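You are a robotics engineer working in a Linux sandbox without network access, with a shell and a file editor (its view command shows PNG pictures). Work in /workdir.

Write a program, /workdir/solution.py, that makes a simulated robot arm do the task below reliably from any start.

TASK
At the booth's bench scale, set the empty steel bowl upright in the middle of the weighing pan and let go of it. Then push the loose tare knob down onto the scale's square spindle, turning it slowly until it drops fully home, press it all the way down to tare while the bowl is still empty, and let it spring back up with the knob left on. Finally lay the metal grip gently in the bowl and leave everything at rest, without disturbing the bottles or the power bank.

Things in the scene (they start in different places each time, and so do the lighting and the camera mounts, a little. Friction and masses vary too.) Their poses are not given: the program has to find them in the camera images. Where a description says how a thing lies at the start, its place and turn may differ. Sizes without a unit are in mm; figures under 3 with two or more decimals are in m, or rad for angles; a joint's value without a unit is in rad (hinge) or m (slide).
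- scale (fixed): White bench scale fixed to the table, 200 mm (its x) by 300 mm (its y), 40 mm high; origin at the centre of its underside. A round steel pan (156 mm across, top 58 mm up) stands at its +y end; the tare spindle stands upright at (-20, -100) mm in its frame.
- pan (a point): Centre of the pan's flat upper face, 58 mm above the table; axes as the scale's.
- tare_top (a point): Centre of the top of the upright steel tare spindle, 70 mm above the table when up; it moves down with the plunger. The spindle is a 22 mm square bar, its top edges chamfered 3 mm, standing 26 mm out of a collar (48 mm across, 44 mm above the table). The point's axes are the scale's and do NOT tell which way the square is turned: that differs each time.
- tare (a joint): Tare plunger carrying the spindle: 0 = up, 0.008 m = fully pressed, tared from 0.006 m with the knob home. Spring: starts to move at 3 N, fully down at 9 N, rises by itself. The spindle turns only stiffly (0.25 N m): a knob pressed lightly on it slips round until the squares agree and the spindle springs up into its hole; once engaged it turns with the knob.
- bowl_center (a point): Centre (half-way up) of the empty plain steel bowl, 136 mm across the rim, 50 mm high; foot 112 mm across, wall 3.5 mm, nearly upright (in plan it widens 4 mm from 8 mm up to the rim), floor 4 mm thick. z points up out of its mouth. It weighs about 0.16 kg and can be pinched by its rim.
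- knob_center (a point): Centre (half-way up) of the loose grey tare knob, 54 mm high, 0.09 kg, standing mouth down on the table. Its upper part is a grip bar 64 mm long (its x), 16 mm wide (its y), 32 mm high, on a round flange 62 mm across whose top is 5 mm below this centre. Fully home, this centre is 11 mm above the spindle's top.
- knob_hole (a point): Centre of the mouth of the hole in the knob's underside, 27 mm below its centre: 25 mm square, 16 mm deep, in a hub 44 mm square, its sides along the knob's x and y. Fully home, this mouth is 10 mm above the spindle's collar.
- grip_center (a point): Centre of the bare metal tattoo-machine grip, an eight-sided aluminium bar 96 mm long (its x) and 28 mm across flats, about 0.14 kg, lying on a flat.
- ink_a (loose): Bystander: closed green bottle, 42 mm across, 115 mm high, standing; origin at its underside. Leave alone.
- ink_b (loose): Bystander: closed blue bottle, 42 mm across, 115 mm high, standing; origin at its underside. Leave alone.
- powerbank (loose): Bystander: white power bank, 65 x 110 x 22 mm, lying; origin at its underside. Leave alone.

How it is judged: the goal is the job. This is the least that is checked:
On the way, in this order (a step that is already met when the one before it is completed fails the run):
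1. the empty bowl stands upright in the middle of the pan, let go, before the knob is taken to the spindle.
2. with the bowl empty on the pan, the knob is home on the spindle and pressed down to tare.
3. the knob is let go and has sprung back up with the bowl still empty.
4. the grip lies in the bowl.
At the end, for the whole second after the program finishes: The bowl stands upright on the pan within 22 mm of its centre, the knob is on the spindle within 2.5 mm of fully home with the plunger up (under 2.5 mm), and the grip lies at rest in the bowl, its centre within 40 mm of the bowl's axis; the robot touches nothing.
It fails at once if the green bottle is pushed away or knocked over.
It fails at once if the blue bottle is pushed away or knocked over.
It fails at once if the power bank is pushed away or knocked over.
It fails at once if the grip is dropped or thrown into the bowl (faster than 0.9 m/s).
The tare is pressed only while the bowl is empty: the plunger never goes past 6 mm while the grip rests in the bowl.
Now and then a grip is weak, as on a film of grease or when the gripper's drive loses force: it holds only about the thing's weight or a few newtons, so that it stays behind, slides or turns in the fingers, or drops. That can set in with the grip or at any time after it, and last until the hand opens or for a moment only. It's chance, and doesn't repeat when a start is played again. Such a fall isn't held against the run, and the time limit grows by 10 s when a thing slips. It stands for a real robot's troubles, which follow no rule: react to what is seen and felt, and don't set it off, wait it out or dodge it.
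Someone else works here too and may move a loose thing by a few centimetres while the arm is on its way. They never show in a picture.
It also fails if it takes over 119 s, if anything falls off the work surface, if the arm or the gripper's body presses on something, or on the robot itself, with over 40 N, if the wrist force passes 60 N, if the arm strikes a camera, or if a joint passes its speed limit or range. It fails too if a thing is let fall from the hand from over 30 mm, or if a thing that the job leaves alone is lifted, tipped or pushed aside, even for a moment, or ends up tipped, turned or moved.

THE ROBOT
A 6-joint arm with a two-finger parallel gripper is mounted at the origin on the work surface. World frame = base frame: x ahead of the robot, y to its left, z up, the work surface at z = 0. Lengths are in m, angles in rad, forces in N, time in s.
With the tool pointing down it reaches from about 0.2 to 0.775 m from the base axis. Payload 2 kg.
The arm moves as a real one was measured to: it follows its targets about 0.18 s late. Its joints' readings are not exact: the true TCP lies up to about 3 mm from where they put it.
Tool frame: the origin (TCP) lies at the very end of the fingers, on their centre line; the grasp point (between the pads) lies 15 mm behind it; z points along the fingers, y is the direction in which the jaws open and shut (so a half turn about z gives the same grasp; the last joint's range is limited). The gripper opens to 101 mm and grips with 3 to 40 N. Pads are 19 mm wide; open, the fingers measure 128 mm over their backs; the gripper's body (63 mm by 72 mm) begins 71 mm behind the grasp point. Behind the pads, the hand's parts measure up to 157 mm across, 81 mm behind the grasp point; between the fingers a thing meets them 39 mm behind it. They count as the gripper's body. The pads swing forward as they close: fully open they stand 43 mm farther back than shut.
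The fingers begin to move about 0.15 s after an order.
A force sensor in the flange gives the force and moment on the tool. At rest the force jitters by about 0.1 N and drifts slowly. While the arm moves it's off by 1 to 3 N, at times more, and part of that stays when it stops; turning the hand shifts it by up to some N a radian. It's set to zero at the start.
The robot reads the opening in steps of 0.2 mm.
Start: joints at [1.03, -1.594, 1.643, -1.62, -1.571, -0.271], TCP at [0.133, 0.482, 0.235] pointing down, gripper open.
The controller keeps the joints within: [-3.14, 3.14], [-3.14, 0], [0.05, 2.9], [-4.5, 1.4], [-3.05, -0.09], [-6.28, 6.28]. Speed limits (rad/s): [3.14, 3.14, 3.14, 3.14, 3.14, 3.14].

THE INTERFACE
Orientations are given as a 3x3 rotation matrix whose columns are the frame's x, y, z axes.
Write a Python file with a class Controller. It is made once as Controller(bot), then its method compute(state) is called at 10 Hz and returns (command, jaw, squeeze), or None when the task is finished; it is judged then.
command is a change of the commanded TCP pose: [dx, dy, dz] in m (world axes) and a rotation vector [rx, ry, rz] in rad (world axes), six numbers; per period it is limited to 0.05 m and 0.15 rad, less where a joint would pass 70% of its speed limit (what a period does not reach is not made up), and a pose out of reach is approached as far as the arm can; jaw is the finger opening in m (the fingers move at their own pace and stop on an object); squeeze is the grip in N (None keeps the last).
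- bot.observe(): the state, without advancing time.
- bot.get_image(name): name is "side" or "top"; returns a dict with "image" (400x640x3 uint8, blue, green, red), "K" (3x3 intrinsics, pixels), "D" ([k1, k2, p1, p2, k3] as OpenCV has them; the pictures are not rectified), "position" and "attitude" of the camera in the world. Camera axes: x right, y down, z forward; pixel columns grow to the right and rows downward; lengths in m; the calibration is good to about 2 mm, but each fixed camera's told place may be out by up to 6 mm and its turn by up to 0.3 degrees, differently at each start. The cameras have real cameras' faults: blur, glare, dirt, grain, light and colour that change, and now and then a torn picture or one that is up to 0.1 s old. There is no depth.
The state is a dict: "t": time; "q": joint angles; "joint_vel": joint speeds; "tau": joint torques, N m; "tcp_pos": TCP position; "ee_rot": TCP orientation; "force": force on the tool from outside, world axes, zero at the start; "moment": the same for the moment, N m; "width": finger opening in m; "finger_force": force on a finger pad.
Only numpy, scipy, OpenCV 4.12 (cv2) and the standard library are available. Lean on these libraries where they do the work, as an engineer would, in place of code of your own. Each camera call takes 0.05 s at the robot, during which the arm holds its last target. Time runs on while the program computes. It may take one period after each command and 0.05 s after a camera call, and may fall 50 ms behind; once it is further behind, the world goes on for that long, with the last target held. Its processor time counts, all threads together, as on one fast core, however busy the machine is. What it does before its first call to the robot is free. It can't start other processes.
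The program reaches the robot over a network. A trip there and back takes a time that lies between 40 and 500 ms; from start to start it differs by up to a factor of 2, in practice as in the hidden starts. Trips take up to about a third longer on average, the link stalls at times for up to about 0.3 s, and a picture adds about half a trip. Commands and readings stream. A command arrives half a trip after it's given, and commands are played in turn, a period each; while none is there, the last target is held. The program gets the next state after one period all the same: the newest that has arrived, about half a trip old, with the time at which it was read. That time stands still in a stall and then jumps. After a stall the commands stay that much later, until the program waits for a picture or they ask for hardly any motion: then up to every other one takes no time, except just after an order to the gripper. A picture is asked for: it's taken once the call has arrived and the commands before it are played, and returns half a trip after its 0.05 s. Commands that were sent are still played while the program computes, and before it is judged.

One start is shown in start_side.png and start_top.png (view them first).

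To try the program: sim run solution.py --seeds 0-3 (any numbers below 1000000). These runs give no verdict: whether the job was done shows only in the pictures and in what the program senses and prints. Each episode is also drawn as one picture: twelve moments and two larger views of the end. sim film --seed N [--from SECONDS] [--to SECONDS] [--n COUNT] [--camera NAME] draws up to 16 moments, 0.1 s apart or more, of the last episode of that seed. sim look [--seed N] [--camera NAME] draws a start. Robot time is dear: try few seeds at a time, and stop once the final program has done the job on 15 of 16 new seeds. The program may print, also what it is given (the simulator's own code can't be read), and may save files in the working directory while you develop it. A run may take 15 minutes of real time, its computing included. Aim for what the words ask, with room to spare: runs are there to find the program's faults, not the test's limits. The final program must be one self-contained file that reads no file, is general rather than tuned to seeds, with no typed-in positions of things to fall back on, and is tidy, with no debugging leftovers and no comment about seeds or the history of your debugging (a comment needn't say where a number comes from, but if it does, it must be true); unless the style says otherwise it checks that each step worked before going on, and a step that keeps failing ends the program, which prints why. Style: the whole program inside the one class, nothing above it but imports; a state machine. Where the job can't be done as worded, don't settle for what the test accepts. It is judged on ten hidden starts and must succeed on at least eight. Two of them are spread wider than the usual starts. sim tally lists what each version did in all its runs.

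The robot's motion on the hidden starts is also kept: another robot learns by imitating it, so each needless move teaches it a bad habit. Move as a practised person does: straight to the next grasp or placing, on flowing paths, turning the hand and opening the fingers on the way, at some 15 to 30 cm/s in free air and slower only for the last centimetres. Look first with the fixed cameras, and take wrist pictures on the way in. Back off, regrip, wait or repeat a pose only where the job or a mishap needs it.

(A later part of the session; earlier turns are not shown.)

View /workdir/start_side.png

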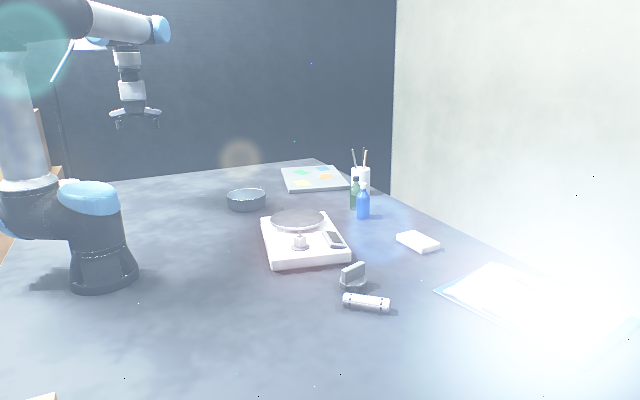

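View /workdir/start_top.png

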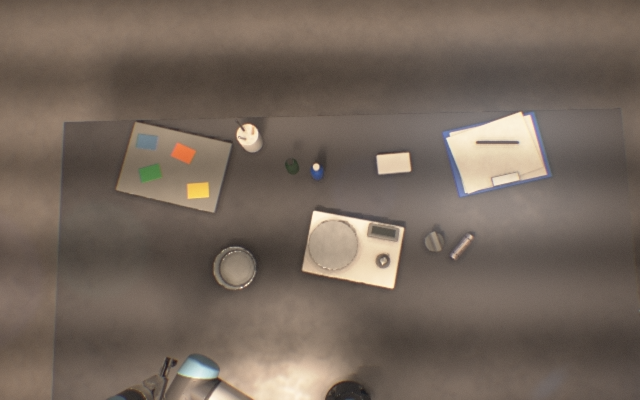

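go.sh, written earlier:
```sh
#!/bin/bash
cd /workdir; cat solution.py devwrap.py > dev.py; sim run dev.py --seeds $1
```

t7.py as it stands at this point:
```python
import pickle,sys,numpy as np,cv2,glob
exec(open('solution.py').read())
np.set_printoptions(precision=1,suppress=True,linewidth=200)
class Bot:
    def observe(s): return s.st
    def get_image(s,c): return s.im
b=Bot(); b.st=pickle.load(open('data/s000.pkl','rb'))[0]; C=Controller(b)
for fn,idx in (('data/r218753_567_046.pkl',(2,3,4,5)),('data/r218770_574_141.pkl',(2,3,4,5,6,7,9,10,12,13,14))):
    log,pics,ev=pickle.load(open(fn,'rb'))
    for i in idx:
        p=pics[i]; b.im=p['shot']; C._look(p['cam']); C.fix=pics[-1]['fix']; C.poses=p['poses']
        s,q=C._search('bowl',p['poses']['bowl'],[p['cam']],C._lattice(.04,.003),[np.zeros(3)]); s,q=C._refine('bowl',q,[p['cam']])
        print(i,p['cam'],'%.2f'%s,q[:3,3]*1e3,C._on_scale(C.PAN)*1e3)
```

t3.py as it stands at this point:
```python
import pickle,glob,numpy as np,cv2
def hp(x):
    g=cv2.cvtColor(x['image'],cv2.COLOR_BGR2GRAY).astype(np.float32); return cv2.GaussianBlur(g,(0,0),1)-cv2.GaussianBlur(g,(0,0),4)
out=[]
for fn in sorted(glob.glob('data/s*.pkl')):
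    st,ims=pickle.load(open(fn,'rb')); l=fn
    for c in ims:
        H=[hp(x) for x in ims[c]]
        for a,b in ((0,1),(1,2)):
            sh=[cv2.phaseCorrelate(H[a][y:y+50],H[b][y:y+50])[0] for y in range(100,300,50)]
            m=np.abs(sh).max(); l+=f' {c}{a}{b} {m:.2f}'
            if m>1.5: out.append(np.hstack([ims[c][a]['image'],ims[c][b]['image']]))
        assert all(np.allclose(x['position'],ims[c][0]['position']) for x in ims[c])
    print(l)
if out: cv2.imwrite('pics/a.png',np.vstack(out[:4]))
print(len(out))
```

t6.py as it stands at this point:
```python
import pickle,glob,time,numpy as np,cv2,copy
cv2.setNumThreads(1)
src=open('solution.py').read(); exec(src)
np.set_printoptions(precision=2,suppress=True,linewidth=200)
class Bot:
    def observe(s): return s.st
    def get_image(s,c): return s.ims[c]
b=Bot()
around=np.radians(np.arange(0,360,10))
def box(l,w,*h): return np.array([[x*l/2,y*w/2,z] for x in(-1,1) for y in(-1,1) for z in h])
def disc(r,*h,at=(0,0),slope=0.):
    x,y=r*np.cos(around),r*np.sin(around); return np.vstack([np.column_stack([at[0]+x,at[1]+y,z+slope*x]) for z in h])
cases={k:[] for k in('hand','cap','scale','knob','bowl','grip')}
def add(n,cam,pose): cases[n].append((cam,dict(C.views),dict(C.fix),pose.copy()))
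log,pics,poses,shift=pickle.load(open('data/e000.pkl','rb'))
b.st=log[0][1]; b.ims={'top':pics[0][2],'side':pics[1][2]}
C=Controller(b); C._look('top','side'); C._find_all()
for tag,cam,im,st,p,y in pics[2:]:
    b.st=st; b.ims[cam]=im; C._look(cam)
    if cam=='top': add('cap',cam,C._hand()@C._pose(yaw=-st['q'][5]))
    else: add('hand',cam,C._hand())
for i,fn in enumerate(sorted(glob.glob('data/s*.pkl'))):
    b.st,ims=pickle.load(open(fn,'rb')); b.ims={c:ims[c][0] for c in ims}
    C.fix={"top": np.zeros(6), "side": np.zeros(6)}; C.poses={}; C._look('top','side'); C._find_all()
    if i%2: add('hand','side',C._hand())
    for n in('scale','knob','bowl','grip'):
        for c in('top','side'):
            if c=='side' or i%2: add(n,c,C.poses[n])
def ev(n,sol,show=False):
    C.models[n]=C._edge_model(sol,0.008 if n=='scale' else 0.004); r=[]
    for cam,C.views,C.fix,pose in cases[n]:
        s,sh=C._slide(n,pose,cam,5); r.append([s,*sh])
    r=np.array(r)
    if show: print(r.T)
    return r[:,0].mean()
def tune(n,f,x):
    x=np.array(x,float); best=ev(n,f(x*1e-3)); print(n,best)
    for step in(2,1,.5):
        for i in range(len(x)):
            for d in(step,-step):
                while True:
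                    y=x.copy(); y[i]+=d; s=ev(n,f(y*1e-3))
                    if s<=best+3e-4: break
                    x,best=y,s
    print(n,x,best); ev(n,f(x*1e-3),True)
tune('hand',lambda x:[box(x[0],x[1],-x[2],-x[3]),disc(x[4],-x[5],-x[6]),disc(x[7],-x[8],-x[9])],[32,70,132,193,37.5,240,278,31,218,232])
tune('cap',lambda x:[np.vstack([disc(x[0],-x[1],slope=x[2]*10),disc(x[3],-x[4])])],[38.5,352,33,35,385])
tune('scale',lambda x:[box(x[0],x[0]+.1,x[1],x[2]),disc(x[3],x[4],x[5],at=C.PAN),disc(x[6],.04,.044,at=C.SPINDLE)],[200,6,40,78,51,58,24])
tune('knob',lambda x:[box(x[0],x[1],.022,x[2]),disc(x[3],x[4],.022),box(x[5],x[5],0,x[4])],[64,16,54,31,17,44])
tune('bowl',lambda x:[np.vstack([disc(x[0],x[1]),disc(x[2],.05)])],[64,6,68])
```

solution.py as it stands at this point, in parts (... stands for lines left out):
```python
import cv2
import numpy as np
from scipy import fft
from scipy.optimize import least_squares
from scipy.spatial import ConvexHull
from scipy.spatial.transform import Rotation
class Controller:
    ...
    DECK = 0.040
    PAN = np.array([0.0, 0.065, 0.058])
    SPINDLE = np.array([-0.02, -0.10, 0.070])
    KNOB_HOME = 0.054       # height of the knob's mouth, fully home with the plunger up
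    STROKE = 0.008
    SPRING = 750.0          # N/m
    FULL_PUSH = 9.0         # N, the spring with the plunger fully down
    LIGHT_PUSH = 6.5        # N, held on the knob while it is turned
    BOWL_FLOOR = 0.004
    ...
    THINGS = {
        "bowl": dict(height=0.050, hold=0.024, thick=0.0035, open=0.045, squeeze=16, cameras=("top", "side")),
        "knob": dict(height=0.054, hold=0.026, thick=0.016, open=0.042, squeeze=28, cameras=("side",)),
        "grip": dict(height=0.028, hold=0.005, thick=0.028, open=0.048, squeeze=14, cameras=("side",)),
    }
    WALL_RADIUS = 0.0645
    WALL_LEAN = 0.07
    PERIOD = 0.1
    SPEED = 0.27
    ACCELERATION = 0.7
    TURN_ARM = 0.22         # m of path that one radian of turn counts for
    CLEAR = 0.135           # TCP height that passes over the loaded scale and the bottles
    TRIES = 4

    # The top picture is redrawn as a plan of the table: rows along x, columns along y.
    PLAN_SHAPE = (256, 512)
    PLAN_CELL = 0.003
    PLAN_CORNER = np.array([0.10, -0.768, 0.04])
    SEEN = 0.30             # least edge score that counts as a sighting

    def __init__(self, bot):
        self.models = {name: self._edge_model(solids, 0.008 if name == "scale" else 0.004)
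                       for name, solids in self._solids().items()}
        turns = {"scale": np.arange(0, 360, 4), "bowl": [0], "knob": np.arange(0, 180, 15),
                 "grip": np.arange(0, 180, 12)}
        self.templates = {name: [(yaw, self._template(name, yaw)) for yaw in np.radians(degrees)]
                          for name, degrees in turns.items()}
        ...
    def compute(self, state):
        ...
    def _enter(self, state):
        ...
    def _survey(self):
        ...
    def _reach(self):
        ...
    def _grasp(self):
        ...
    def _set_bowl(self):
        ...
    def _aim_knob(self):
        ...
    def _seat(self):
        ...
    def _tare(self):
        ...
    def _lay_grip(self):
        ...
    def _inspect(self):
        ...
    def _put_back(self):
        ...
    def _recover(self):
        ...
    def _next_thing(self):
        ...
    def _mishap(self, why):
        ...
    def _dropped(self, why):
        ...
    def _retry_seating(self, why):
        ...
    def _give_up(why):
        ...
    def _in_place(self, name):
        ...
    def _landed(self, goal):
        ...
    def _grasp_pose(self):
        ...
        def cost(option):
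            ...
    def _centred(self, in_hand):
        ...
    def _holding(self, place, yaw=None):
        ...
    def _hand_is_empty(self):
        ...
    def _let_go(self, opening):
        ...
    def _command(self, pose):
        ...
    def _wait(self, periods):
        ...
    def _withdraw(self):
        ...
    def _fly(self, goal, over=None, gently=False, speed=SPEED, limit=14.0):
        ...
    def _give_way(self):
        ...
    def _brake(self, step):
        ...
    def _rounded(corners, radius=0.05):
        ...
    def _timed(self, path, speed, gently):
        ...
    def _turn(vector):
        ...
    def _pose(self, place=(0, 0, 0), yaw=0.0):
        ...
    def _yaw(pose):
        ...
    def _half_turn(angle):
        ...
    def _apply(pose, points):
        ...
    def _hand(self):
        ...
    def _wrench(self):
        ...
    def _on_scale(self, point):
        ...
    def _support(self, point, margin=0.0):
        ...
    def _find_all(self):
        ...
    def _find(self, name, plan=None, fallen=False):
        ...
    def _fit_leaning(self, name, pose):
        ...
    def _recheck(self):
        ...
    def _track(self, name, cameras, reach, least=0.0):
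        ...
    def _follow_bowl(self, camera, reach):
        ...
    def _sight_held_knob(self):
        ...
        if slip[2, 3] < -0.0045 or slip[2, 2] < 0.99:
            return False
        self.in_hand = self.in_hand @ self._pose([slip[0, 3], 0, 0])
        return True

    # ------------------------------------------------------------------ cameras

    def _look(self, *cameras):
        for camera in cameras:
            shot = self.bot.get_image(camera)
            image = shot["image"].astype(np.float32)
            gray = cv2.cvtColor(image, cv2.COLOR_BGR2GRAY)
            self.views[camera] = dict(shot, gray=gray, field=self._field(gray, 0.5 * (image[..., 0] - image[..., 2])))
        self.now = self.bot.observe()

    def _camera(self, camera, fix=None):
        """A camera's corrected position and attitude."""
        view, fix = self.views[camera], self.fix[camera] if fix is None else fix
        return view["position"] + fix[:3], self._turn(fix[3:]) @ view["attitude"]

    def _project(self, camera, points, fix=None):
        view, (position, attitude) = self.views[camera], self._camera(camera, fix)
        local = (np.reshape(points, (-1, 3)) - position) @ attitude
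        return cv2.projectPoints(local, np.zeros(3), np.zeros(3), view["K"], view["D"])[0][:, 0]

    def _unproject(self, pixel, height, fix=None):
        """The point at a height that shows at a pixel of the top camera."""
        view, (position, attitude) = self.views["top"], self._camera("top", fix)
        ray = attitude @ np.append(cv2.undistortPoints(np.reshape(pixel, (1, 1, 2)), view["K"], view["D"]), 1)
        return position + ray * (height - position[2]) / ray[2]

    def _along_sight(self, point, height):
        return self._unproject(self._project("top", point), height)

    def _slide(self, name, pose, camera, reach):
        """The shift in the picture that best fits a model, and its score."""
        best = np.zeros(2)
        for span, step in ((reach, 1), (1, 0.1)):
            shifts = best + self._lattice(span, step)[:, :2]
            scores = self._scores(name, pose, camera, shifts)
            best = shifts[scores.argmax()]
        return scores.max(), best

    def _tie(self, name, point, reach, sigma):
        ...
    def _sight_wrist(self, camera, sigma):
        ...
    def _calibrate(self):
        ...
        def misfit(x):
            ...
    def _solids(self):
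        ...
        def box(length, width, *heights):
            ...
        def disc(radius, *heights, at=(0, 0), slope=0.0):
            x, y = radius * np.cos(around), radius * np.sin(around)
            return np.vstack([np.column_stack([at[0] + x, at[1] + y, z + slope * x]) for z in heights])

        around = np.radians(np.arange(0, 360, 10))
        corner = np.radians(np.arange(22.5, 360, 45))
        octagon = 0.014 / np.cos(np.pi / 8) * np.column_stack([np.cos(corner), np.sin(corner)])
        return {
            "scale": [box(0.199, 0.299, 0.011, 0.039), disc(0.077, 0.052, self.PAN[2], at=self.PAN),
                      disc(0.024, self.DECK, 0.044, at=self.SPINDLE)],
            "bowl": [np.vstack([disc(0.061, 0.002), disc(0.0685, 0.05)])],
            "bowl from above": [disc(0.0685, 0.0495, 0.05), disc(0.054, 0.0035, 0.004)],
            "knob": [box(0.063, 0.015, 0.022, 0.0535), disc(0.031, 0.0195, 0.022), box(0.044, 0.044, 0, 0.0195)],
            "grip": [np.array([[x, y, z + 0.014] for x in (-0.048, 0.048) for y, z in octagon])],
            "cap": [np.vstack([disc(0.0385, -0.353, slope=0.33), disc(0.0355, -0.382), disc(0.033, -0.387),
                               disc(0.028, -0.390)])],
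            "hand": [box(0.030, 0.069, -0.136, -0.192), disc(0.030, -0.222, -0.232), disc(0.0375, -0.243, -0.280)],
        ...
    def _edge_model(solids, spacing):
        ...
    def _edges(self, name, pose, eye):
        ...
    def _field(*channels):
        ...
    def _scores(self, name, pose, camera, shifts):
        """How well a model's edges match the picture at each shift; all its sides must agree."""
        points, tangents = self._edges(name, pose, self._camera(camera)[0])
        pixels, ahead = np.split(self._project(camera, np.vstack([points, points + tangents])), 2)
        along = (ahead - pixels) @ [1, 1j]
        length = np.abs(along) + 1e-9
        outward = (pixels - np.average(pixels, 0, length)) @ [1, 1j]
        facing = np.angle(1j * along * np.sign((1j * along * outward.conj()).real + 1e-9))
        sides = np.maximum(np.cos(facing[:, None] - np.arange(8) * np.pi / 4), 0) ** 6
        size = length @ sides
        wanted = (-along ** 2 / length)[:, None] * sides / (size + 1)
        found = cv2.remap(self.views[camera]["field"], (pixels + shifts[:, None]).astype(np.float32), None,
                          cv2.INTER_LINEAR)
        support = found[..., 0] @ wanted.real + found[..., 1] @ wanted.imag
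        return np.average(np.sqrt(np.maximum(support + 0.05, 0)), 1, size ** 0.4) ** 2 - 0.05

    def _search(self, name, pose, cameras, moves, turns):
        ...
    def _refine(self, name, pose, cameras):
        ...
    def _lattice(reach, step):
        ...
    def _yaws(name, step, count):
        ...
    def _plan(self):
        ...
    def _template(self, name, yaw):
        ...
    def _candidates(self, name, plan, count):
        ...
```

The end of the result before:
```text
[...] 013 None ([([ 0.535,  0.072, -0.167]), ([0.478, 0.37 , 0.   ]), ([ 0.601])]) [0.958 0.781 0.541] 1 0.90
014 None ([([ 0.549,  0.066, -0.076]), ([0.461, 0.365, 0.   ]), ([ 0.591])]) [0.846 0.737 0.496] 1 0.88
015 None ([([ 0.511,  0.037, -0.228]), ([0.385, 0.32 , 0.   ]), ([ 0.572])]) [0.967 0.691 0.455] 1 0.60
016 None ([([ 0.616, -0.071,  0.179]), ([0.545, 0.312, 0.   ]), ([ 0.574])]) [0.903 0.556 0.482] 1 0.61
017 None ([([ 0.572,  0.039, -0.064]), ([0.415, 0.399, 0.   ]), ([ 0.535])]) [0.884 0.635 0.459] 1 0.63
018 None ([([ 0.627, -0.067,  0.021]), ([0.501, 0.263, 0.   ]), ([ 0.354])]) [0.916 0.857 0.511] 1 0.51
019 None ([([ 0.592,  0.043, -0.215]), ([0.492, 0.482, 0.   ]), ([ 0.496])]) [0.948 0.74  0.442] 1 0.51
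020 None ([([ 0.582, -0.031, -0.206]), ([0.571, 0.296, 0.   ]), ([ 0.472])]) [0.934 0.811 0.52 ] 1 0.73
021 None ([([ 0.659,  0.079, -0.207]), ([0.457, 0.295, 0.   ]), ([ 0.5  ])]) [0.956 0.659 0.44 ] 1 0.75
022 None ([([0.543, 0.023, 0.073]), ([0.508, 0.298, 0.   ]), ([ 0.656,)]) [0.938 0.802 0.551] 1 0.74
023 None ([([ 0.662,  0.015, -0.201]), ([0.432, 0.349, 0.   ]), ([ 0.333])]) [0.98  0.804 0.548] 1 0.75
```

```bash
cd /workdir; python3 - <<'E'
s=open('solution.py').read()
def rep(a,b,n=1):
    global s
    assert s.count(a)>=1,a
    s=s.replace(a,b)
a=s.index('    def _look'); b=s.index('    def _camera')
s=s[:a]+'''    def _look(self, *cameras):
        for camera in cameras:
            shot = self.bot.get_image(camera)
            self.now = self.bot.observe()
            image = shot["image"].astype(np.float32)
            gray = cv2.cvtColor(image, cv2.COLOR_BGR2GRAY)
            field = self._field(gray, 0.5 * (image[..., 0] - image[..., 2]))
            self.views[camera] = view = dict(shot, gray=gray)
            hidden = self._arm_mask(camera)
            view["arm"] = np.dstack([field, 0 * hidden])
            view["table"] = np.dstack([field * (1 - hidden[..., None]), hidden])

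    def _arm_mask(self, camera):
        """The pixels covered by the forearm, the wrist and the gripper's body."""
        q = self.now["q"]
        wrist = self._hand() @ self._pose(yaw=-q[5])
        palm, cap, knuckle = self._apply(wrist, np.array([[0, 0, -0.09], [0, 0, -0.35], [-0.11, 0, -0.333]]))
        base = self._turn([0, 0, q[0]])
        forearm_end = knuckle - 0.133 * base[:, 1]
        elbow = base @ [-0.425 * np.cos(q[1]), 0, 0.1625 - 0.425 * np.sin(q[1])]
        elbow[:2] *= np.sign(base[:2, 0] @ self.now["tcp_pos"][:2]) * -1
        joints = np.array([palm, cap, knuckle, forearm_end, elbow])
        view = self.views[camera]
        pixels = np.round(self._project(camera, joints)).astype(int)
        widths = 0.095 * view["K"][0, 0] / np.linalg.norm(joints - view["position"], axis=1)
        mask = np.zeros_like(view["gray"])
        for a, b, width in zip(pixels, pixels[1:], widths):
            cv2.line(mask, a, b, 1, round(width))
        return mask

'''+s[b:]
rep('''        found = cv2.remap(self.views[camera]["field"], (pixels + shifts[:, None]).astype(np.float32), None,
                          cv2.INTER_LINEAR)
        support = found[..., 0] @ wanted.real + found[..., 1] @ wanted.imag
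''','''        field = self.views[camera]["arm" if name in ("cap", "hand") else "table"]
        found = cv2.remap(field, (pixels + shifts[:, None]).astype(np.float32), None, cv2.INTER_LINEAR)
        support = (found[..., 0] @ wanted.real + found[..., 1] @ wanted.imag
                   + found[..., 2] @ np.abs(wanted) * self.UNSEEN)
''')
rep('''counts as a sighting
''','''counts as a sighting
    UNSEEN = 0.20           # score of an edge that the arm hides
''')
open('solution.py','w').write(s)
E
cat > t8.py <<'E'
import pickle,sys,numpy as np,cv2,glob
exec(open('solution.py').read())
np.set_printoptions(precision=3,suppress=True,linewidth=200)
class Bot:
    def observe(s): return s.st
    def get_image(s,c): return s.im
b=Bot(); b.st=pickle.load(open('data/s000.pkl','rb'))[0]; C=Controller(b); T=[]
for fn,idx in (('data/r218753_567_046.pkl',(2,4)),('data/r218770_574_141.pkl',(4,8,9,10,11,12,13))):
    log,pics,ev=pickle.load(open(fn,'rb'))
    for i in idx:
        p=pics[i]; b.im=p['shot']; b.st=p['now']; C.fix=pics[-1]['fix']; C._look(p['cam']); print(b.st['q'],b.st['tcp_pos'])
        a=b.im['image'].copy(); a[...,2]=np.where(C.views[p['cam']]['table'][...,2]>0,200,a[...,2]); T.append(a)
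cv2.imwrite('pics/a.png',np.vstack([np.hstack(T[i:i+3]) for i in (0,3,6)]))
E
python3 t8.py
```

View /workdir/pics/a.png

```text
[ 0.658 -1.125  1.504 -1.991 -1.627 -0.645] [0.453 0.495 0.073]
[ 0.529 -1.703  1.859 -1.727 -1.571 -0.772] [0.305 0.333 0.19 ]
[ 0.187 -1.434  1.898 -2.098 -1.602 -1.115] [0.497 0.22  0.082]
[-0.872 -1.526  1.998 -2.042 -1.571 -1.396] [ 0.404 -0.272  0.076]
[-0.872 -1.458  2.071 -2.185 -1.571 -1.396] [ 0.404 -0.273  0.026]
[-0.165 -1.345  1.692 -1.918 -1.571 -0.2  ] [0.578 0.039 0.11 ]
[-0.703 -1.231  1.71  -2.049 -1.571  0.344] [ 0.536 -0.279  0.05 ]
[-0.703 -1.178  1.765 -2.158 -1.571  0.344] [ 0.536 -0.279  0.005]
[-0.014 -1.904  2.009 -1.676 -1.571  1.033] [0.353 0.129 0.19 ]
```

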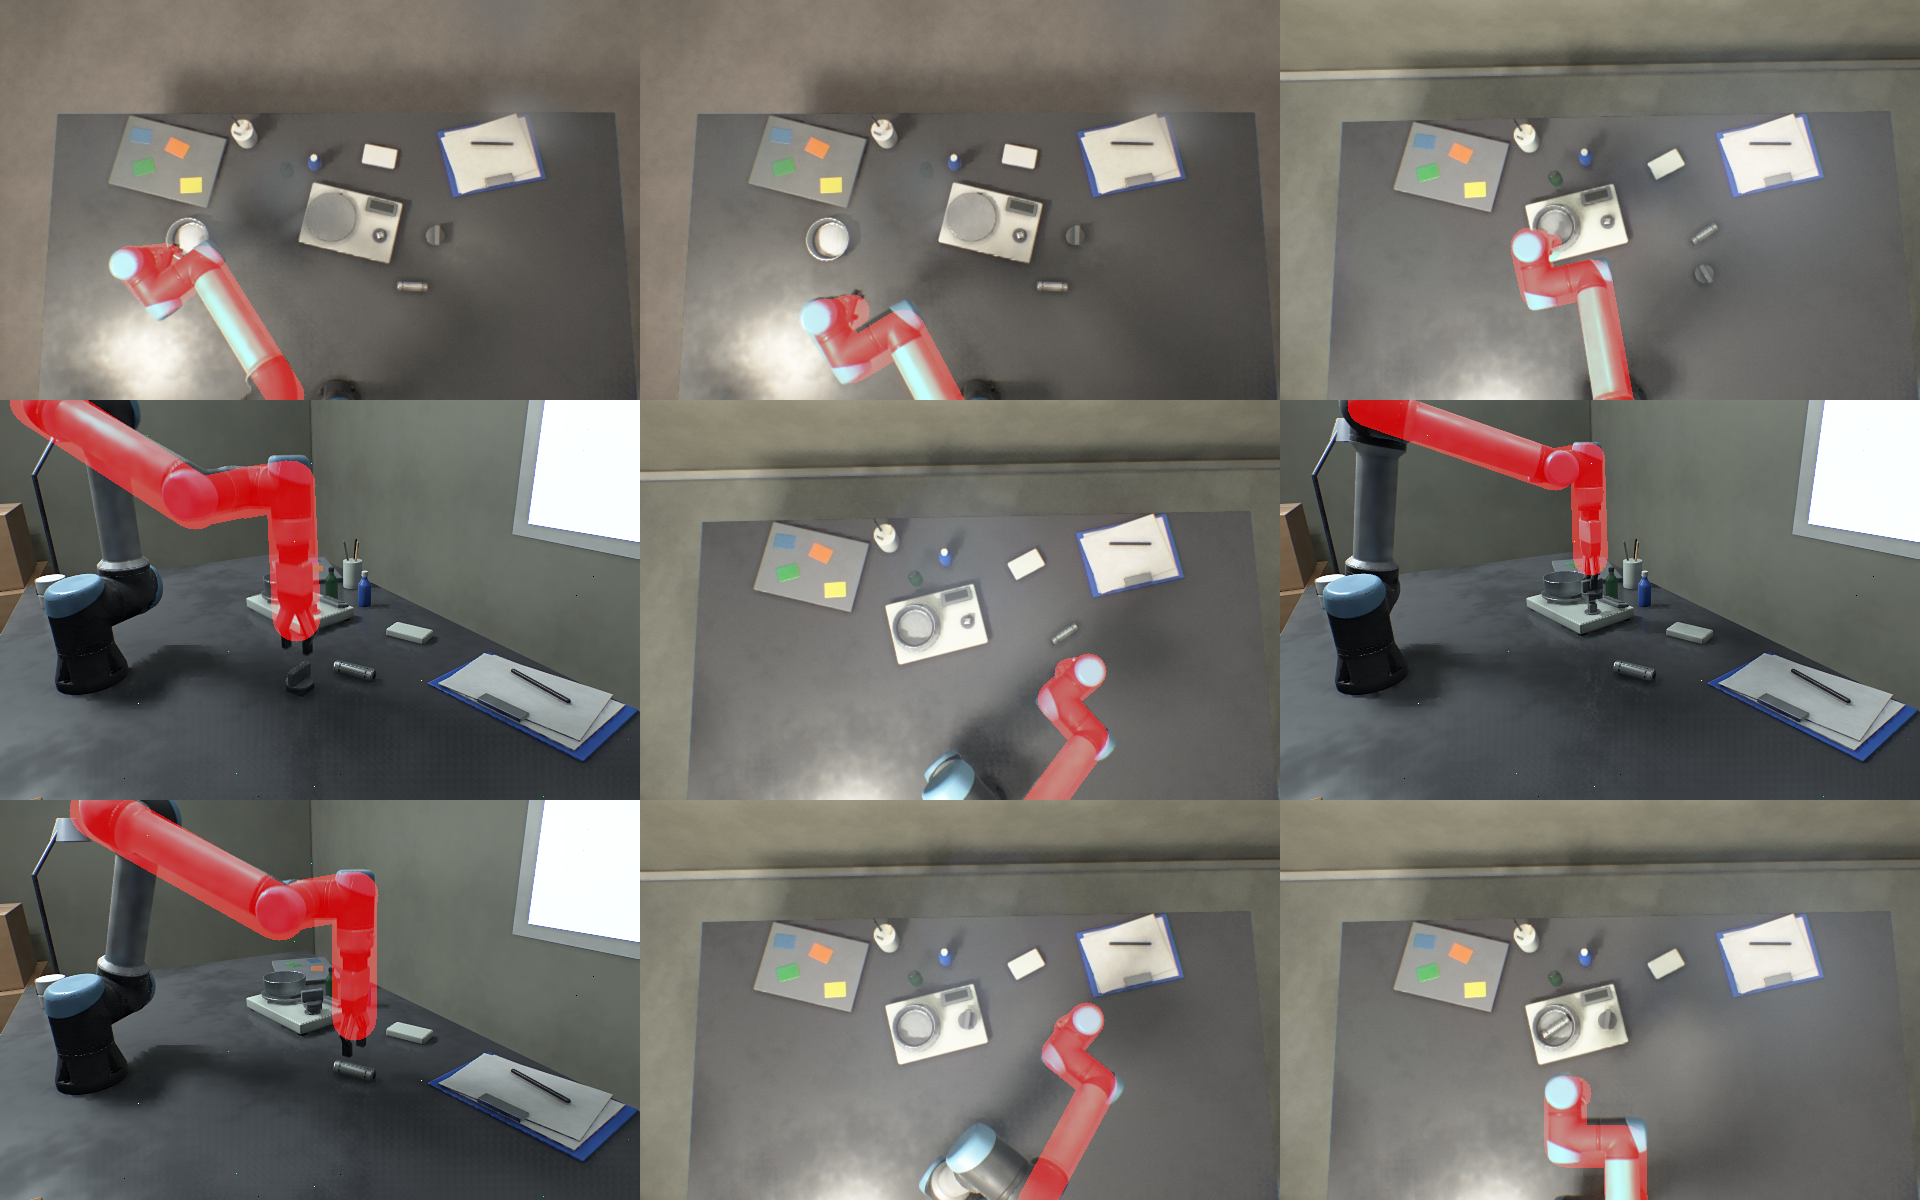

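```bash
cd /workdir; python3 - <<'E'
s=open('solution.py').read()
a=s.index('        elbow = base @'); b=s.index('        joints = np.array([palm')
s=s[:a]+'        elbow = base @ [0.425 * np.cos(q[1]), 0, 0.1625 - 0.425 * np.sin(q[1])]\n'+s[b:]
open('solution.py','w').write(s)
s=open('t6.py').read()
s=s[:s.index("tune('hand'")]
s=s.replace("C.models[n]=C._edge","C.models['bowl from above' if n=='bowl' else n]=C._edge").replace("if c=='side' or i%2: add","if (c=='top' if n=='bowl' else c=='side' or i%2): add")
s+='''
tune('bowl',lambda x:[disc(x[0],.0495,.05),disc(x[1],x[2],x[2]+.0005)],[68.5,54,3.5])
ev('hand',C._solids()['hand'],True)
'''
open('t6b.py','w').write(s)
E
export OMP_NUM_THREADS=1 OPENBLAS_NUM_THREADS=1; python3 t6b.py; sed -i "s/b.im=p\['shot'\]; C._look(p\['cam'\]); C.fix=pics\[-1\]\['fix'\];/b.im=p['shot']; b.st=p['now']; C.fix=pics[-1]['fix']; C._look(p['cam']);/" t7.py; python3 t7.py
```

```text
bowl 0.9129685091773019
bowl [69.5 54.   5.5] 0.9620461580149396
[[ 0.97  0.98  0.96  0.91  0.88  0.95  0.88  0.99  0.95  0.86  0.88  0.9   1.11  1.01  0.89  1.04  0.99  0.93  0.99  0.97  0.95  1.04  1.    1.07]
 [-0.2   0.1  -1.4  -0.1  -0.2   0.1  -0.3  -0.3  -0.2  -0.1  -0.2   0.   -0.3  -0.1   0.   -0.2  -0.2  -1.4  -0.5  -0.1  -0.1  -0.2   0.    0.2 ]
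 [-0.1  -0.2  -0.5  -0.1   0.   -0.3   0.2  -0.2   0.   -0.5   0.    0.    0.    0.   -0.1   0.2   0.2  -0.1  -0.2  -0.1  -0.1  -0.1   0.   -0.1 ]]
[[ 0.65  0.6   0.59  0.61  0.55  0.64  0.63  0.53  0.5   0.65  0.61  0.68  0.71  0.86  0.66  0.76  0.78  0.75  0.68  0.76  0.81  0.55  0.81  0.53  0.76]
 [ 0.1  -0.4   0.2  -1.   -1.2  -0.9  -0.8  -0.8  -0.8  -0.7  -0.6  -0.5  -0.5   0.    0.   -0.1   0.1   0.1   0.    0.    0.   -0.1   0.    0.    0.  ]
 [-0.6  -0.7  -0.6  -1.   -1.1  -0.8  -1.   -0.7  -0.8  -0.8  -0.8  -0.6  -0.7  -1.2  -0.8  -0.8  -0.3  -0.9  -0.9  -0.4  -0.5  -0.3  -0.4  -1.3  -0.5 ]]
2 top 0.55 [518.4 474.2  -0. ] [584.8  18.7  58. ]
3 top 0.55 [517.9 474.6   0. ] [582.8  14.9  58. ]
4 top 0.95 [517.  473.9   0. ] [582.9  16.4  58. ]
5 side 0.73 [513.  466.6   0. ] [582.9  16.4  58. ]
2 top 0.73 [480.  388.2  -0. ] [558.8 207.7  58. ]
3 top 0.72 [481.2 388.7   0. ] [559.1 203.   58. ]
4 top 0.55 [563.1 206.4  58. ] [559.6 205.4  58. ]
5 top 0.57 [563.  206.7  58. ] [560.2 205.2  58. ]
6 top 0.84 [563.1 206.3  58. ] [560.3 205.3  58. ]
7 side 0.59 [555.6 200.8  58. ] [560.3 205.3  58. ]
9 top 0.84 [563.1 206.4  58. ] [560.5 205.   58. ]
10 side 0.51 [553.9 203.3  58. ] [560.5 204.9  58. ]
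12 top 0.84 [563.1 206.3  58. ] [560.2 204.9  58. ]
13 top 0.73 [563.9 205.6  58. ] [560.2 204.9  58. ]
14 side 0.55 [556.4 201.3  58. ] [560.2 204.9  58. ]
```

```bash
cd /workdir; sed -i 's/disc(0.0685, 0.0495, 0.05), disc(0.054, 0.0035, 0.004)/disc(0.069, 0.0495, 0.05), disc(0.054, 0.005, 0.0055)/; s/box(0.030, 0.069, -0.136, -0.192), disc(0.030, -0.222, -0.232), disc(0.0375, -0.243, -0.280)/box(0.030, 0.069, -0.138, -0.194), disc(0.030, -0.224, -0.234), disc(0.0375, -0.245, -0.282)/' solution.py; ./go.sh 2-5 | grep -v "fit scale"
```

```text
seed 2: ran (35.95 s, 0.54 s of it while the program computed)
  peaks (forces smoothed over 0.04 s; joint_speed as a share of its limit): {'wrist_N': 26.61, 'joint_speed': 0.32}; upsets: ['bowl was moved 19 mm at 2.5 s']
  printed:
    Done.
    data/r219025_515_093.pkl {'bowl': 1, 'knob': 0, 'grip': 0}
      0.5    slide scale side 0.81 [-2.2 -0.5]
      0.5    spindle [0.4809 0.0027 0.07  ] d [-3.1  1.8  0. ]
      0.5    slide hand side 0.86 [1.6 0.7]
      0.5    spindle [0.4782 0.0047 0.07  ] d [-2.7  2.   0. ]
      0.5    fit bowl ['top', 'side'] 0.79 [ 0.5091  0.3815 -0.    ] d [0. 0. 0.] dyaw 0.00
      0.5    fit bowl ('top',) 0.92 [ 0.5096  0.3823 -0.    ] d [0.5 0.7 0. ] dyaw 0.00
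      0.5    fit knob ['top', 'side'] 0.80 [ 0.5512 -0.3438  0.    ] d [0. 0. 0.] dyaw 0.00
      0.5    fit knob ('side',) 0.86 [ 0.5522 -0.3438  0.    ] d [1. 0. 0.] dyaw -0.04
      0.5    fit grip ['top', 'side'] 0.59 [ 0.4068 -0.2486  0.    ] d [0. 0. 0.] dyaw 0.00
      0.5    fit grip ('side',) 0.60 [ 0.4071 -0.2506  0.    ] d [ 0.2 -2.   0. ] dyaw 0.00
      0.5 -> reach bowl 
      3.1    slide cap top 0.84 [-3.2 -1.4]
      3.1    spindle [ 0.4755 -0.0019  0.07  ] d [-2.7 -6.6  0. ]
      3.1    fit bowl ('top',) 0.84 [0.5238 0.3661 0.    ] d [17.5 -8.5  0. ] dyaw 0.00
      3.4    fit bowl ('top', 'side') 0.68 [0.5236 0.3654 0.    ] d [17.2 -9.2  0. ] dyaw 0.00
      3.4 -> grasp bowl 
      5.1    slide cap top 0.82 [ 0.6 -0.6]
      5.1    spindle [ 0.4747 -0.0006  0.07  ] d [-0.8  1.3  0. ]
      5.1    fit bowl ['top'] 0.67 [0.5231 0.3673 0.    ] d [0.8 0.5 0. ] dyaw -0.00
      5.1 -> set_bowl bowl 
      7.7    slide hand side 0.64 [-0.3  0.8]
      7.7    spindle [ 0.4753 -0.0006  0.07  ] d [ 0.5 -0.   0. ]
      7.7    fit bowl ['side'] 0.76 [0.5208 0.1403 0.058 ] d [ -7.  -16.7   0. ] dyaw 0.00
      7.7 -> recover bowl it does not stand in the middle of the pan
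      8.9    slide cap top 0.69 [0.1 0.5]
      8.9    spindle [ 0.4753 -0.0006  0.07  ] d [0.1 0.1 0. ]
      8.9    fit bowl ('top',) 0.48 [0.5256 0.1336 0.058 ] d [ 4.8 -6.8  0. ] dyaw 0.00
      9.2    fit bowl ('top', 'side') 0.66 [0.5216 0.1421 0.058 ] d [0.8 1.8 0. ] dyaw 0.00
      9.2 -> reach bowl 
      9.9    slide cap top 0.64 [-1.7 -0.9]
      9.9    spindle [ 0.4751 -0.001   0.07  ] d [-0.2 -0.4  0. ]
      9.9    fit bowl ('top',) 0.47 [0.5215 0.142  0.058 ] d [0.  0.3 0. ] dyaw -0.00
      9.9 -> grasp bowl 
     11.6    slide cap top 0.58 [-0.1  0.4]
     11.6    spindle [ 0.4756 -0.001   0.07  ] d [0.4 0.  0. ]
     11.6    fit bowl ['top'] 0.45 [0.5218 0.1332 0.058 ] d [ 0.  -8.5  0. ] dyaw -0.00
     11.6 -> set_bowl bowl 
     13.3    slide hand side 0.60 [-0.1  0.7]
     13.3    spindle [ 0.4757 -0.0009  0.07  ] d [0.1 0.  0. ]
     13.3    fit bowl ['side'] 0.74 [0.5246 0.1635 0.058 ] d [-3.5  6.8  0. ] dyaw -0.00
     13.3 -> reach knob 
     16.4    fit knob ('side',) 0.85 [ 0.5498 -0.3474  0.    ] d [0. 2. 0.] dyaw -0.05
     16.4 -> grasp knob 
     18.2    slide cap top 1.01 [ 0.6 -0.4]
     18.2    spindle [ 0.4755 -0.0003  0.07  ] d [-0.2  0.7  0. ]
     18.2    fit bowl ['top'] 0.71 [0.5273 0.1705 0.058 ] d [2.8 6.5 0. ] dyaw -0.00
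     18.2 -> aim_knob knob 
     21.0    slide hand side 0.63 [ 0.  -0.4]
     21.0    spindle [ 0.4755 -0.0003  0.07  ] d [-0. -0.  0.]
     21.0    held 0.43 [ 0. -0.  1.] tilt -0.00
     21.0 -> seat knob 
     22.8 -> tare knob 
     24.7 -> reach grip 
     27.2    fit grip ('side',) 0.56 [ 0.4038 -0.2553  0.    ] d [-1. -2.  0.] dyaw -0.04
     27.2 -> grasp grip 
     28.8    slide cap top 1.03 [ 0.2 -0.1]
     28.8    spindle [ 0.4754 -0.0002  0.07  ] d [-0.   0.1  0. ]
     28.8    fit bowl ['top'] 0.71 [0.5273 0.1706 0.058 ] d [0. 0. 0.] dyaw -0.00
     28.8 -> lay_grip grip 
     32.3 -> inspect grip 
     34.5    fit bowl ['top'] 0.62 [0.5273 0.1708 0.058 ] d [0.  0.3 0. ] dyaw -0.00
     34.5    fit knob ['side'] 0.72 [ 0.4759 -0.0004  0.054 ] d [ 0.5 -0.2  0. ] dyaw -0.01
     34.5    fit grip ['top'] 0.58 [0.5275 0.1718 0.062 ] d [0.2 1.3 0. ] dyaw -0.01
     34.5 -> None grip 
seed 3: ran (50.54 s, 1.15 s of it while the program computed)
  peaks (forces smoothed over 0.04 s; joint_speed as a share of its limit): {'wrist_N': 22.05, 'joint_speed': 0.34}; upsets: ['bowl was moved 25 mm at 2.3 s']
  printed:
    Done.
    data/r219048_576_082.pkl {'bowl': 3, 'knob': 0, 'grip': 0}
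      0.7    slide scale side 0.79 [-0.7  1.3]
      0.7    spindle [ 0.5615 -0.024   0.07  ] d [-1.6 -0.8  0. ]
      0.7    slide hand side 0.67 [2.3 2.3]
      0.7    spindle [ 0.5587 -0.0195  0.07  ] d [-2.9  4.6  0. ]
      0.7    fit bowl ['top', 'side'] 0.71 [ 0.4213  0.4302 -0.    ] d [0. 0. 0.] dyaw 0.00
      0.7    fit bowl ('top',) 0.86 [ 0.4211  0.4307 -0.    ] d [-0.2  0.5  0. ] dyaw 0.00
      0.7    fit knob ['top', 'side'] 0.81 [ 0.6248 -0.2589  0.    ] d [0. 0. 0.] dyaw -0.00
      0.7    fit knob ('side',) 0.93 [ 0.6263 -0.2561  0.    ] d [1.5 2.7 0. ] dyaw 0.02
      0.7    fit grip ['top', 'side'] 0.53 [ 0.3335 -0.2778  0.    ] d [0. 0. 0.] dyaw -0.00
      0.7    fit grip ('side',) 0.54 [ 0.3342 -0.277   0.    ] d [0.7 0.7 0. ] dyaw 0.03
      0.7 -> reach bowl 
      3.4    slide cap top 1.08 [-1.7  0.7]
      3.4    spindle [ 0.5585 -0.0222  0.07  ] d [-0.1 -2.8  0. ]
      3.4    fit bowl ('top',) 0.65 [0.4106 0.4489 0.    ] d [-11.   21.8   0. ] dyaw -0.00
      3.8    fit bowl ('top', 'side') 0.61 [0.4096 0.4484 0.    ] d [-12.   21.3   0. ] dyaw -0.00
      3.8 -> grasp bowl 
      5.6    slide cap top 1.07 [1.2 0.2]
      5.6    spindle [ 0.5593 -0.0194  0.07  ] d [0.8 2.8 0. ]
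      5.6    fit bowl ['top'] 0.66 [0.411  0.4523 0.    ] d [0.8 0.7 0. ] dyaw -0.00
      5.6 -> set_bowl bowl 
      8.8    slide hand side 0.64 [-0.6  1.2]
      8.8    spindle [ 0.5605 -0.0195  0.07  ] d [ 1.1 -0.1  0. ]
      8.8    fit bowl ['side'] 0.66 [0.566  0.1344 0.058 ] d [ -8.2 -11.8   0. ] dyaw -0.00
      8.8 -> recover bowl it does not stand in the middle of the pan
     10.2    slide cap top 0.78 [0.5 0.2]
     10.2    spindle [ 0.5606 -0.0193  0.07  ] d [0.1 0.2 0. ]
     10.2    fit bowl ('top',) 0.52 [0.5656 0.1419 0.058 ] d [-0.5  7.3  0. ] dyaw 0.00
     10.6    fit bowl ('top', 'side') 0.67 [0.5658 0.1339 0.058 ] d [-0.2 -0.8  0. ] dyaw 0.00
     10.6 -> reach bowl 
     11.4    slide cap top 0.78 [-1.  -1.7]
     11.4    spindle [ 0.5601 -0.0198  0.07  ] d [-0.5 -0.5  0. ]
     11.4    fit bowl ('top',) 0.52 [0.5655 0.1416 0.058 ] d [0.  8.3 0. ] dyaw 0.00
     11.8    fit bowl ('top', 'side') 0.68 [0.5652 0.1331 0.058 ] d [-0.2 -0.3  0. ] dyaw 0.00
     11.8 -> grasp bowl 
     13.6    slide cap top 0.76 [0.4 0.2]
     13.6    spindle [ 0.5606 -0.019   0.07  ] d [0.5 0.8 0. ]
     13.6 -> recover bowl the fingers did not close on it
     14.9    slide cap top 0.77 [0.4 0.3]
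     14.9    spindle [ 0.5607 -0.0189  0.07  ] d [0. 0. 0.]
     14.9    fit bowl ('top',) 0.50 [0.5601 0.1405 0.058 ] d [-5.5  6.5  0. ] dyaw -0.00
     15.3    fit bowl ('top', 'side') 0.64 [0.5603 0.1337 0.058 ] d [-5.2 -0.3  0. ] dyaw -0.00
     15.3 -> reach bowl 
     16.1    slide cap top 0.80 [ 0.3 -1.4]
     16.1    spindle [ 0.5606 -0.0189  0.07  ] d [-0.1 -0.   0. ]
     16.1    fit bowl ('top',) 0.52 [0.5603 0.1407 0.058 ] d [0. 7. 0.] dyaw 0.00
     16.6    fit bowl ('top', 'side') 0.64 [0.5603 0.134  0.058 ] d [0.  0.3 0. ] dyaw 0.00
     16.6 -> grasp bowl 
     18.4    slide cap top 0.75 [0.  0.2]
     18.4    spindle [ 0.5608 -0.0189  0.07  ] d [0.2 0.1 0. ]
     18.4 -> recover bowl the fingers did not close on it
     19.7    slide cap top 0.78 [0.6 0.2]
     19.7    spindle [ 0.5608 -0.0188  0.07  ] d [0. 0. 0.]
     19.7    fit bowl ('top',) 0.50 [0.5537 0.1323 0.058 ] d [-6.8 -1.8  0. ] dyaw 0.00
     20.1    fit bowl ('top', 'side') 0.61 [0.5549 0.1303 0.058 ] d [-5.5 -3.8  0. ] dyaw 0.00
     20.1 -> reach bowl 
     20.9    slide cap top 0.79 [-0.6 -1.4]
     20.9    spindle [ 0.5607 -0.0189  0.07  ] d [-0.1 -0.   0. ]
     20.9    fit bowl ('top',) 0.51 [0.5536 0.1323 0.058 ] d [-1.2  2.   0. ] dyaw 0.00
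     20.9 -> grasp bowl 
     22.6    slide cap top 0.73 [0. 0.]
     22.6    spindle [ 0.5607 -0.0189  0.07  ] d [0. 0. 0.]
     22.6    fit bowl ['top'] 0.51 [0.5541 0.132  0.058 ] d [-0.8  1.8  0. ] dyaw -0.00
     22.6 -> set_bowl bowl 
     24.5    slide hand side 0.65 [-0.3  0.6]
     24.5    spindle [ 0.561  -0.0189  0.07  ] d [ 0.2 -0.1  0. ]
     24.5    fit bowl ['side'] 0.67 [0.5721 0.1437 0.058 ] d [-2.5 -3.   0. ] dyaw 0.00
     24.5 -> reach knob 
     27.6    fit knob ('side',) 0.88 [ 0.6282 -0.2575  0.    ] d [0.8 0.8 0. ] dyaw 0.01
     27.6 -> grasp knob 
     29.4    slide cap top 0.78 [ 0.7 -0.3]
     29.4    spindle [ 0.5607 -0.018   0.07  ] d [-0.2  0.9  0. ]
     29.4    fit bowl ['top'] 0.80 [0.5724 0.1492 0.058 ] d [0.5 4.8 0. ] dyaw -0.00
     29.4 -> aim_knob knob 
     31.6    slide hand side 0.44 [ 0.3 -0.4]
     31.6    spindle [ 0.5606 -0.018   0.07  ] d [-0.2  0.   0. ]
     31.6    held 0.59 [-3. -0.  2.] tilt 0.00
     31.6 -> seat knob 
     36.4 -> tare knob 
     38.6 -> reach grip 
     41.4    fit grip ('side',) 0.52 [ 0.3354 -0.2764  0.    ] d [-0.8 -0.5  0. ] dyaw 0.03
     41.4 -> grasp grip 
     43.1    slide cap top 1.05 [0.  0.1]
     43.1    spindle [ 0.5606 -0.0179  0.07  ] d [0.1 0.1 0. ]
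     43.1    fit bowl ['top'] 0.80 [0.5723 0.1493 0.058 ] d [0. 0. 0.] dyaw -0.00
     43.1 -> lay_grip grip 
     46.7 -> inspect grip 
     49.1    fit bowl ['top'] 0.70 [0.5718 0.1493 0.058 ] d [-0.5  0.   0. ] dyaw -0.00
     49.1    fit knob ['side'] 0.53 [ 0.5614 -0.0169  0.054 ] d [0.8 1.  0. ] dyaw 0.00
     49.1    fit grip ['top'] 0.52 [0.5705 0.1503 0.062 ] d [-1.8  1.   0. ] dyaw 0.00
     49.1 -> None grip 
seed 4: ran (33.8 s, 4.11 s of it while the program computed)
  peaks (forces smoothed over 0.04 s; joint_speed as a share of its limit): {'wrist_N': 4.26, 'joint_speed': 0.22}
  printed:
    Stopped: the bowl keeps failing: it is not where it was seen
    data/r219025_498_128.pkl {'bowl': 5, 'knob': 0, 'grip': 0}
      0.7    slide scale side 0.81 [0.3 0.4]
      0.7    spindle [0.4544 0.0318 0.07  ] d [ 0.3 -0.6  0. ]
      0.7    slide hand side 0.66 [-1.4 -0.7]
      0.7    spindle [0.457  0.0298 0.07  ] d [ 2.6 -1.9  0. ]
      0.7    fit bowl ['top', 'side'] 0.61 [ 0.5086  0.3864 -0.    ] d [0. 0. 0.] dyaw 0.00
      0.7    fit bowl ('top',) 0.90 [ 0.5089  0.3859 -0.    ] d [ 0.2 -0.5  0. ] dyaw 0.00
      0.7    fit knob ['top', 'side'] 0.64 [ 0.4596 -0.2646  0.    ] d [0. 0. 0.] dyaw -0.00
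      0.7    fit knob ('side',) 0.60 [ 0.4606 -0.2654  0.    ] d [ 1.  -0.7  0. ] dyaw -0.00
      0.7    fit grip ['top', 'side'] 0.47 [ 0.5787 -0.357   0.    ] d [0. 0. 0.] dyaw 0.00
      0.7    fit grip ('side',) 0.50 [ 0.5829 -0.3517  0.    ] d [4.2 5.3 0. ] dyaw -0.01
      0.7 -> reach bowl 
      3.4    slide cap top 0.97 [0.2 0. ]
      3.4    spindle [0.4571 0.0302 0.07  ] d [0.1 0.4 0. ]
      3.4    fit bowl ('top',) 0.66 [0.5095 0.3863 0.    ] d [ 0.8 -0.5  0. ] dyaw -0.00
      3.4 -> grasp bowl 
      5.2    slide cap top 0.96 [ 1.4 -0.2]
      5.2    spindle [0.4572 0.0336 0.07  ] d [0.1 3.3 0. ]
      5.2    fit bowl ['top'] 0.67 [0.5093 0.3897 0.    ] d [ 0.7 -0.7  0. ] dyaw -0.00
      5.2 -> set_bowl bowl 
      7.9    slide hand side 0.54 [0.3 0.5]
      7.9    spindle [0.4568 0.0337 0.07  ] d [-0.4  0.2  0. ]
      7.9    fit bowl ['side'] 0.23 [0.5064 0.1885 0.058 ] d [-4.2 -2.5  0. ] dyaw -0.00
      7.9 -> recover bowl it does not stand in the middle of the pan
      9.2    slide cap top 0.92 [0.4 0.7]
      9.2    spindle [0.4569 0.0339 0.07  ] d [0.1 0.1 0. ]
      9.2    fit bowl ('top',) 0.50 [0.5184 0.1883 0.058 ] d [ 7.8 -2.8  0. ] dyaw -0.00
      9.5    fit bowl ('top', 'side') 0.35 [0.5007 0.1766 0.058 ] d [-10.  -14.5   0. ] dyaw -0.00
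     11.5    fit bowl ['top', 'side'] 0.42 [0.5072 0.1747 0.058 ] d [ -3.5 -16.4  -0. ] dyaw 0.00
     11.5    lean bowl 0.49 [0.5093 0.1889 0.0419] [-0.0464 -0.295   0.9544]
     11.5    lean bowl 0.16 [0.2517 0.1802 0.0345] [-0.2779 -0.1926  0.9411]
     11.5 -> reach bowl 
     14.0    slide cap top 0.88 [0.6 3.1]
     14.0    spindle [0.4572 0.0341 0.07  ] d [0.3 0.2 0. ]
     14.0    fit bowl ('top',) 0.51 [0.518  0.1907 0.058 ] d [10.5 15.8  0. ] dyaw 0.00
     14.3    fit bowl ('top', 'side') 0.37 [0.5007 0.1765 0.058 ] d [-6.8  1.5  0. ] dyaw 0.00
     14.3 -> recover bowl it is not where it was seen
     15.1    slide cap top 0.88 [-0.4  0.6]
     15.1    spindle [0.4573 0.0341 0.07  ] d [ 0.1 -0.   0. ]
     15.1    fit bowl ('top',) 0.50 [0.4968 0.1784 0.058 ] d [-10.8   3.5   0. ] dyaw -0.00
     15.4    fit bowl ('top', 'side') 0.36 [0.498  0.1777 0.058 ] d [-9.5  2.8  0. ] dyaw -0.00
     17.4    fit bowl ['top', 'side'] 0.43 [0.5032 0.1742 0.058 ] d [-4.4 -0.7 -0. ] dyaw -0.00
     17.4    lean bowl 0.50 [0.5095 0.1897 0.0412] [-0.0573 -0.2955  0.9536]
     17.4    lean bowl 0.15 [0.2577 0.1728 0.076 ] [-0.2936 -0.265   0.9185]
     17.4 -> reach bowl 
     20.0    slide cap top 0.87 [0.6 2.9]
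     20.0    spindle [0.4576 0.0343 0.07  ] d [0.3 0.2 0. ]
     20.0    fit bowl ('top',) 0.52 [0.5182 0.1912 0.058 ] d [14.8 16.7  0. ] dyaw -0.00
     20.5    fit bowl ('top', 'side') 0.35 [0.5062 0.1762 0.058 ] d [2.8 1.8 0. ] dyaw -0.00
     20.5 -> recover bowl it is not where it was seen
     21.2    slide cap top 0.90 [-0.5  0.2]
     21.2    spindle [0.4576 0.0342 0.07  ] d [ 0.  -0.1  0. ]
     21.2    fit bowl ('top',) 0.52 [0.5179 0.1909 0.058 ] d [14.5 16.5  0. ] dyaw -0.00
     21.6    fit bowl ('top', 'side') 0.35 [0.4979 0.1784 0.058 ] d [-5.5  4.   0. ] dyaw -0.00
     23.5    fit bowl ['top', 'side'] 0.43 [0.5075 0.1752 0.058 ] d [ 4.   0.8 -0. ] dyaw -0.00
     23.5    lean bowl 0.47 [0.5095 0.1897 0.0419] [-0.0464 -0.295   0.9544]
     23.5    lean bowl 0.15 [0.2547 0.1818 0.0297] [-0.3076 -0.3076  0.9004]
     23.5 -> reach bowl 
     26.0    slide cap top 0.88 [0.4 2.2]
     26.0    spindle [0.4578 0.0344 0.07  ] d [0.2 0.1 0. ]
     26.0    fit bowl ('top',) 0.51 [0.5181 0.1911 0.058 ] d [10.5 15.7  0. ] dyaw -0.00
     26.4    fit bowl ('top', 'side') 0.34 [0.5011 0.1769 0.058 ] d [-6.5  1.5  0. ] dyaw -0.00
     26.4 -> recover bowl it is not where it was seen
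     27.1    slide cap top 0.88 [-0.4  0.3]
     27.1    spindle [0.4579 0.0343 0.07  ] d [ 0. -0.  0.]
     27.1    fit bowl ('top',) 0.51 [0.4962 0.1806 0.058 ] d [-11.5   5.3   0. ] dyaw 0.00
     27.4    fit bowl ('top', 'side') 0.35 [0.5029 0.1766 0.058 ] d [-4.8  1.3  0. ] dyaw 0.00
     29.4    fit bowl ['top', 'side'] 0.44 [0.5036 0.1742 0.058 ] d [-4.1 -1.1 -0. ] dyaw -0.00
     29.4    lean bowl 0.49 [0.5097 0.1897 0.0404] [-0.0484 -0.2971  0.9536]
     29.4    lean bowl 0.16 [0.2529 0.1776 0.0207] [-0.2168 -0.2595  0.9411]
     29.4 -> reach bowl 
     31.6    slide cap top 0.88 [0.7 2.9]
     31.6    spindle [0.4581 0.0345 0.07  ] d [0.2 0.2 0. ]
     31.6    fit bowl ('top',) 0.51 [0.5185 0.1914 0.058 ] d [14.8 17.   0. ] dyaw 0.00
     32.0    fit bowl ('top', 'side') 0.34 [0.504  0.1769 0.058 ] d [0.2 2.5 0. ] dyaw 0.00
     32.0 -> recover bowl it is not where it was seen
     32.3 -> None bowl 
seed 5: ran (32.37 s, 0.68 s of it while the program computed)
  peaks (forces smoothed over 0.04 s; joint_speed as a share of its limit): {'wrist_N': 20.63, 'joint_speed': 0.23}
  printed:
    Done.
    data/r219019_605_031.pkl {'bowl': 0, 'knob': 0, 'grip': 0}
      0.7    slide scale side 0.71 [ 0.2 -0.6]
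      0.7    spindle [ 0.5746 -0.0653  0.07  ] d [0.6 0.5 0. ]
      0.7    slide hand side 0.75 [-1.1 -0.6]
      0.7    spindle [ 0.5761 -0.067   0.07  ] d [ 1.6 -1.7  0. ]
      0.7    fit bowl ['top', 'side'] 0.87 [ 0.5435  0.3244 -0.    ] d [0. 0. 0.] dyaw 0.00
      0.7    fit bowl ('top',) 0.94 [ 0.5445  0.3239 -0.    ] d [ 1.  -0.5  0. ] dyaw 0.00
      0.7    fit knob ['top', 'side'] 0.83 [ 0.3665 -0.3833  0.    ] d [0. 0. 0.] dyaw -0.00
      0.7    fit knob ('side',) 0.85 [ 0.3665 -0.3833  0.    ] d [0. 0. 0.] dyaw 0.01
      0.7    fit grip ['top', 'side'] 0.58 [ 0.6009 -0.3257  0.    ] d [0. 0. 0.] dyaw 0.00
      0.7    fit grip ('side',) 0.66 [ 0.6004 -0.3269  0.    ] d [-0.5 -1.3  0. ] dyaw -0.01
      0.7 -> reach bowl 
      3.7    slide cap top 0.83 [-0.8 -1.2]
      3.7    spindle [ 0.5745 -0.069   0.07  ] d [-1.7 -2.   0. ]
      3.7    fit bowl ('top',) 0.76 [0.5433 0.3211 0.    ] d [ 1.8 -1.2  0. ] dyaw -0.00
      3.7 -> grasp bowl 
      5.3    slide cap top 0.81 [ 1.  -0.5]
      5.3    spindle [ 0.5739 -0.0667  0.07  ] d [-0.5  2.2  0. ]
      5.3    fit bowl ['top'] 0.68 [0.5427 0.3233 0.    ] d [ 2.  -1.5  0. ] dyaw -0.00
      5.3 -> set_bowl bowl 
      8.0    slide hand side 0.64 [ 0.1 -0.2]
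      8.0    spindle [ 0.5738 -0.0667  0.07  ] d [-0.2  0.   0. ]
      8.0    fit bowl ['side'] 0.52 [0.6085 0.1035 0.058 ] d [-2.5  8.3  0. ] dyaw -0.00
      8.0 -> reach knob 
     11.1    fit knob ('side',) 0.85 [ 0.3651 -0.382   0.    ] d [0.7 1.5 0. ] dyaw -0.00
     11.1 -> grasp knob 
     12.8    slide cap top 1.04 [-0.1  1.3]
     12.8    spindle [ 0.5752 -0.0662  0.07  ] d [1.5 0.6 0. ]
     12.8    fit bowl ['top'] 0.77 [0.6126 0.0974 0.058 ] d [ 3.2 -6.8  0. ] dyaw 0.00
     12.8 -> aim_knob knob 
     15.6    slide hand side 0.57 [ 0.2 -0.4]
     15.6    spindle [ 0.5751 -0.0661  0.07  ] d [-0.2  0.   0. ]
     15.6    held 0.46 [ 1.5 -0.   1. ] tilt 0.00
     15.6 -> seat knob 
     19.8 -> tare knob 
     21.6 -> reach grip 
     23.8    fit grip ('side',) 0.65 [ 0.5998 -0.325   0.    ] d [-1.2 -0.2  0. ] dyaw -0.01
     23.8 -> grasp grip 
     25.4    slide cap top 1.02 [0.1 0. ]
     25.4    spindle [ 0.5751 -0.0661  0.07  ] d [-0.   0.1  0. ]
     25.4    fit bowl ['top'] 0.76 [0.6124 0.0975 0.058 ] d [0. 0. 0.] dyaw 0.00
     25.4 -> lay_grip grip 
     28.8 -> inspect grip 
     30.9    fit bowl ['top'] 0.65 [0.6122 0.0958 0.058 ] d [-0.2 -1.8  0. ] dyaw 0.00
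     30.9    fit knob ['side'] 0.43 [ 0.5763 -0.0613  0.054 ] d [1.2 4.7 0. ] dyaw 0.03
     30.9    fit grip ['top'] 0.64 [0.6167 0.0955 0.062 ] d [ 4.2 -2.   0. ] dyaw -0.03
     30.9 -> None grip 
seed 2 drawn, picture: /workdir/pics/film_31_2.png
seed 3 drawn, picture: /workdir/pics/film_31_3.png
seed 4 drawn, picture: /workdir/pics/film_31_4.png
seed 5 drawn, picture: /workdir/pics/film_31_5.png
4 run
```

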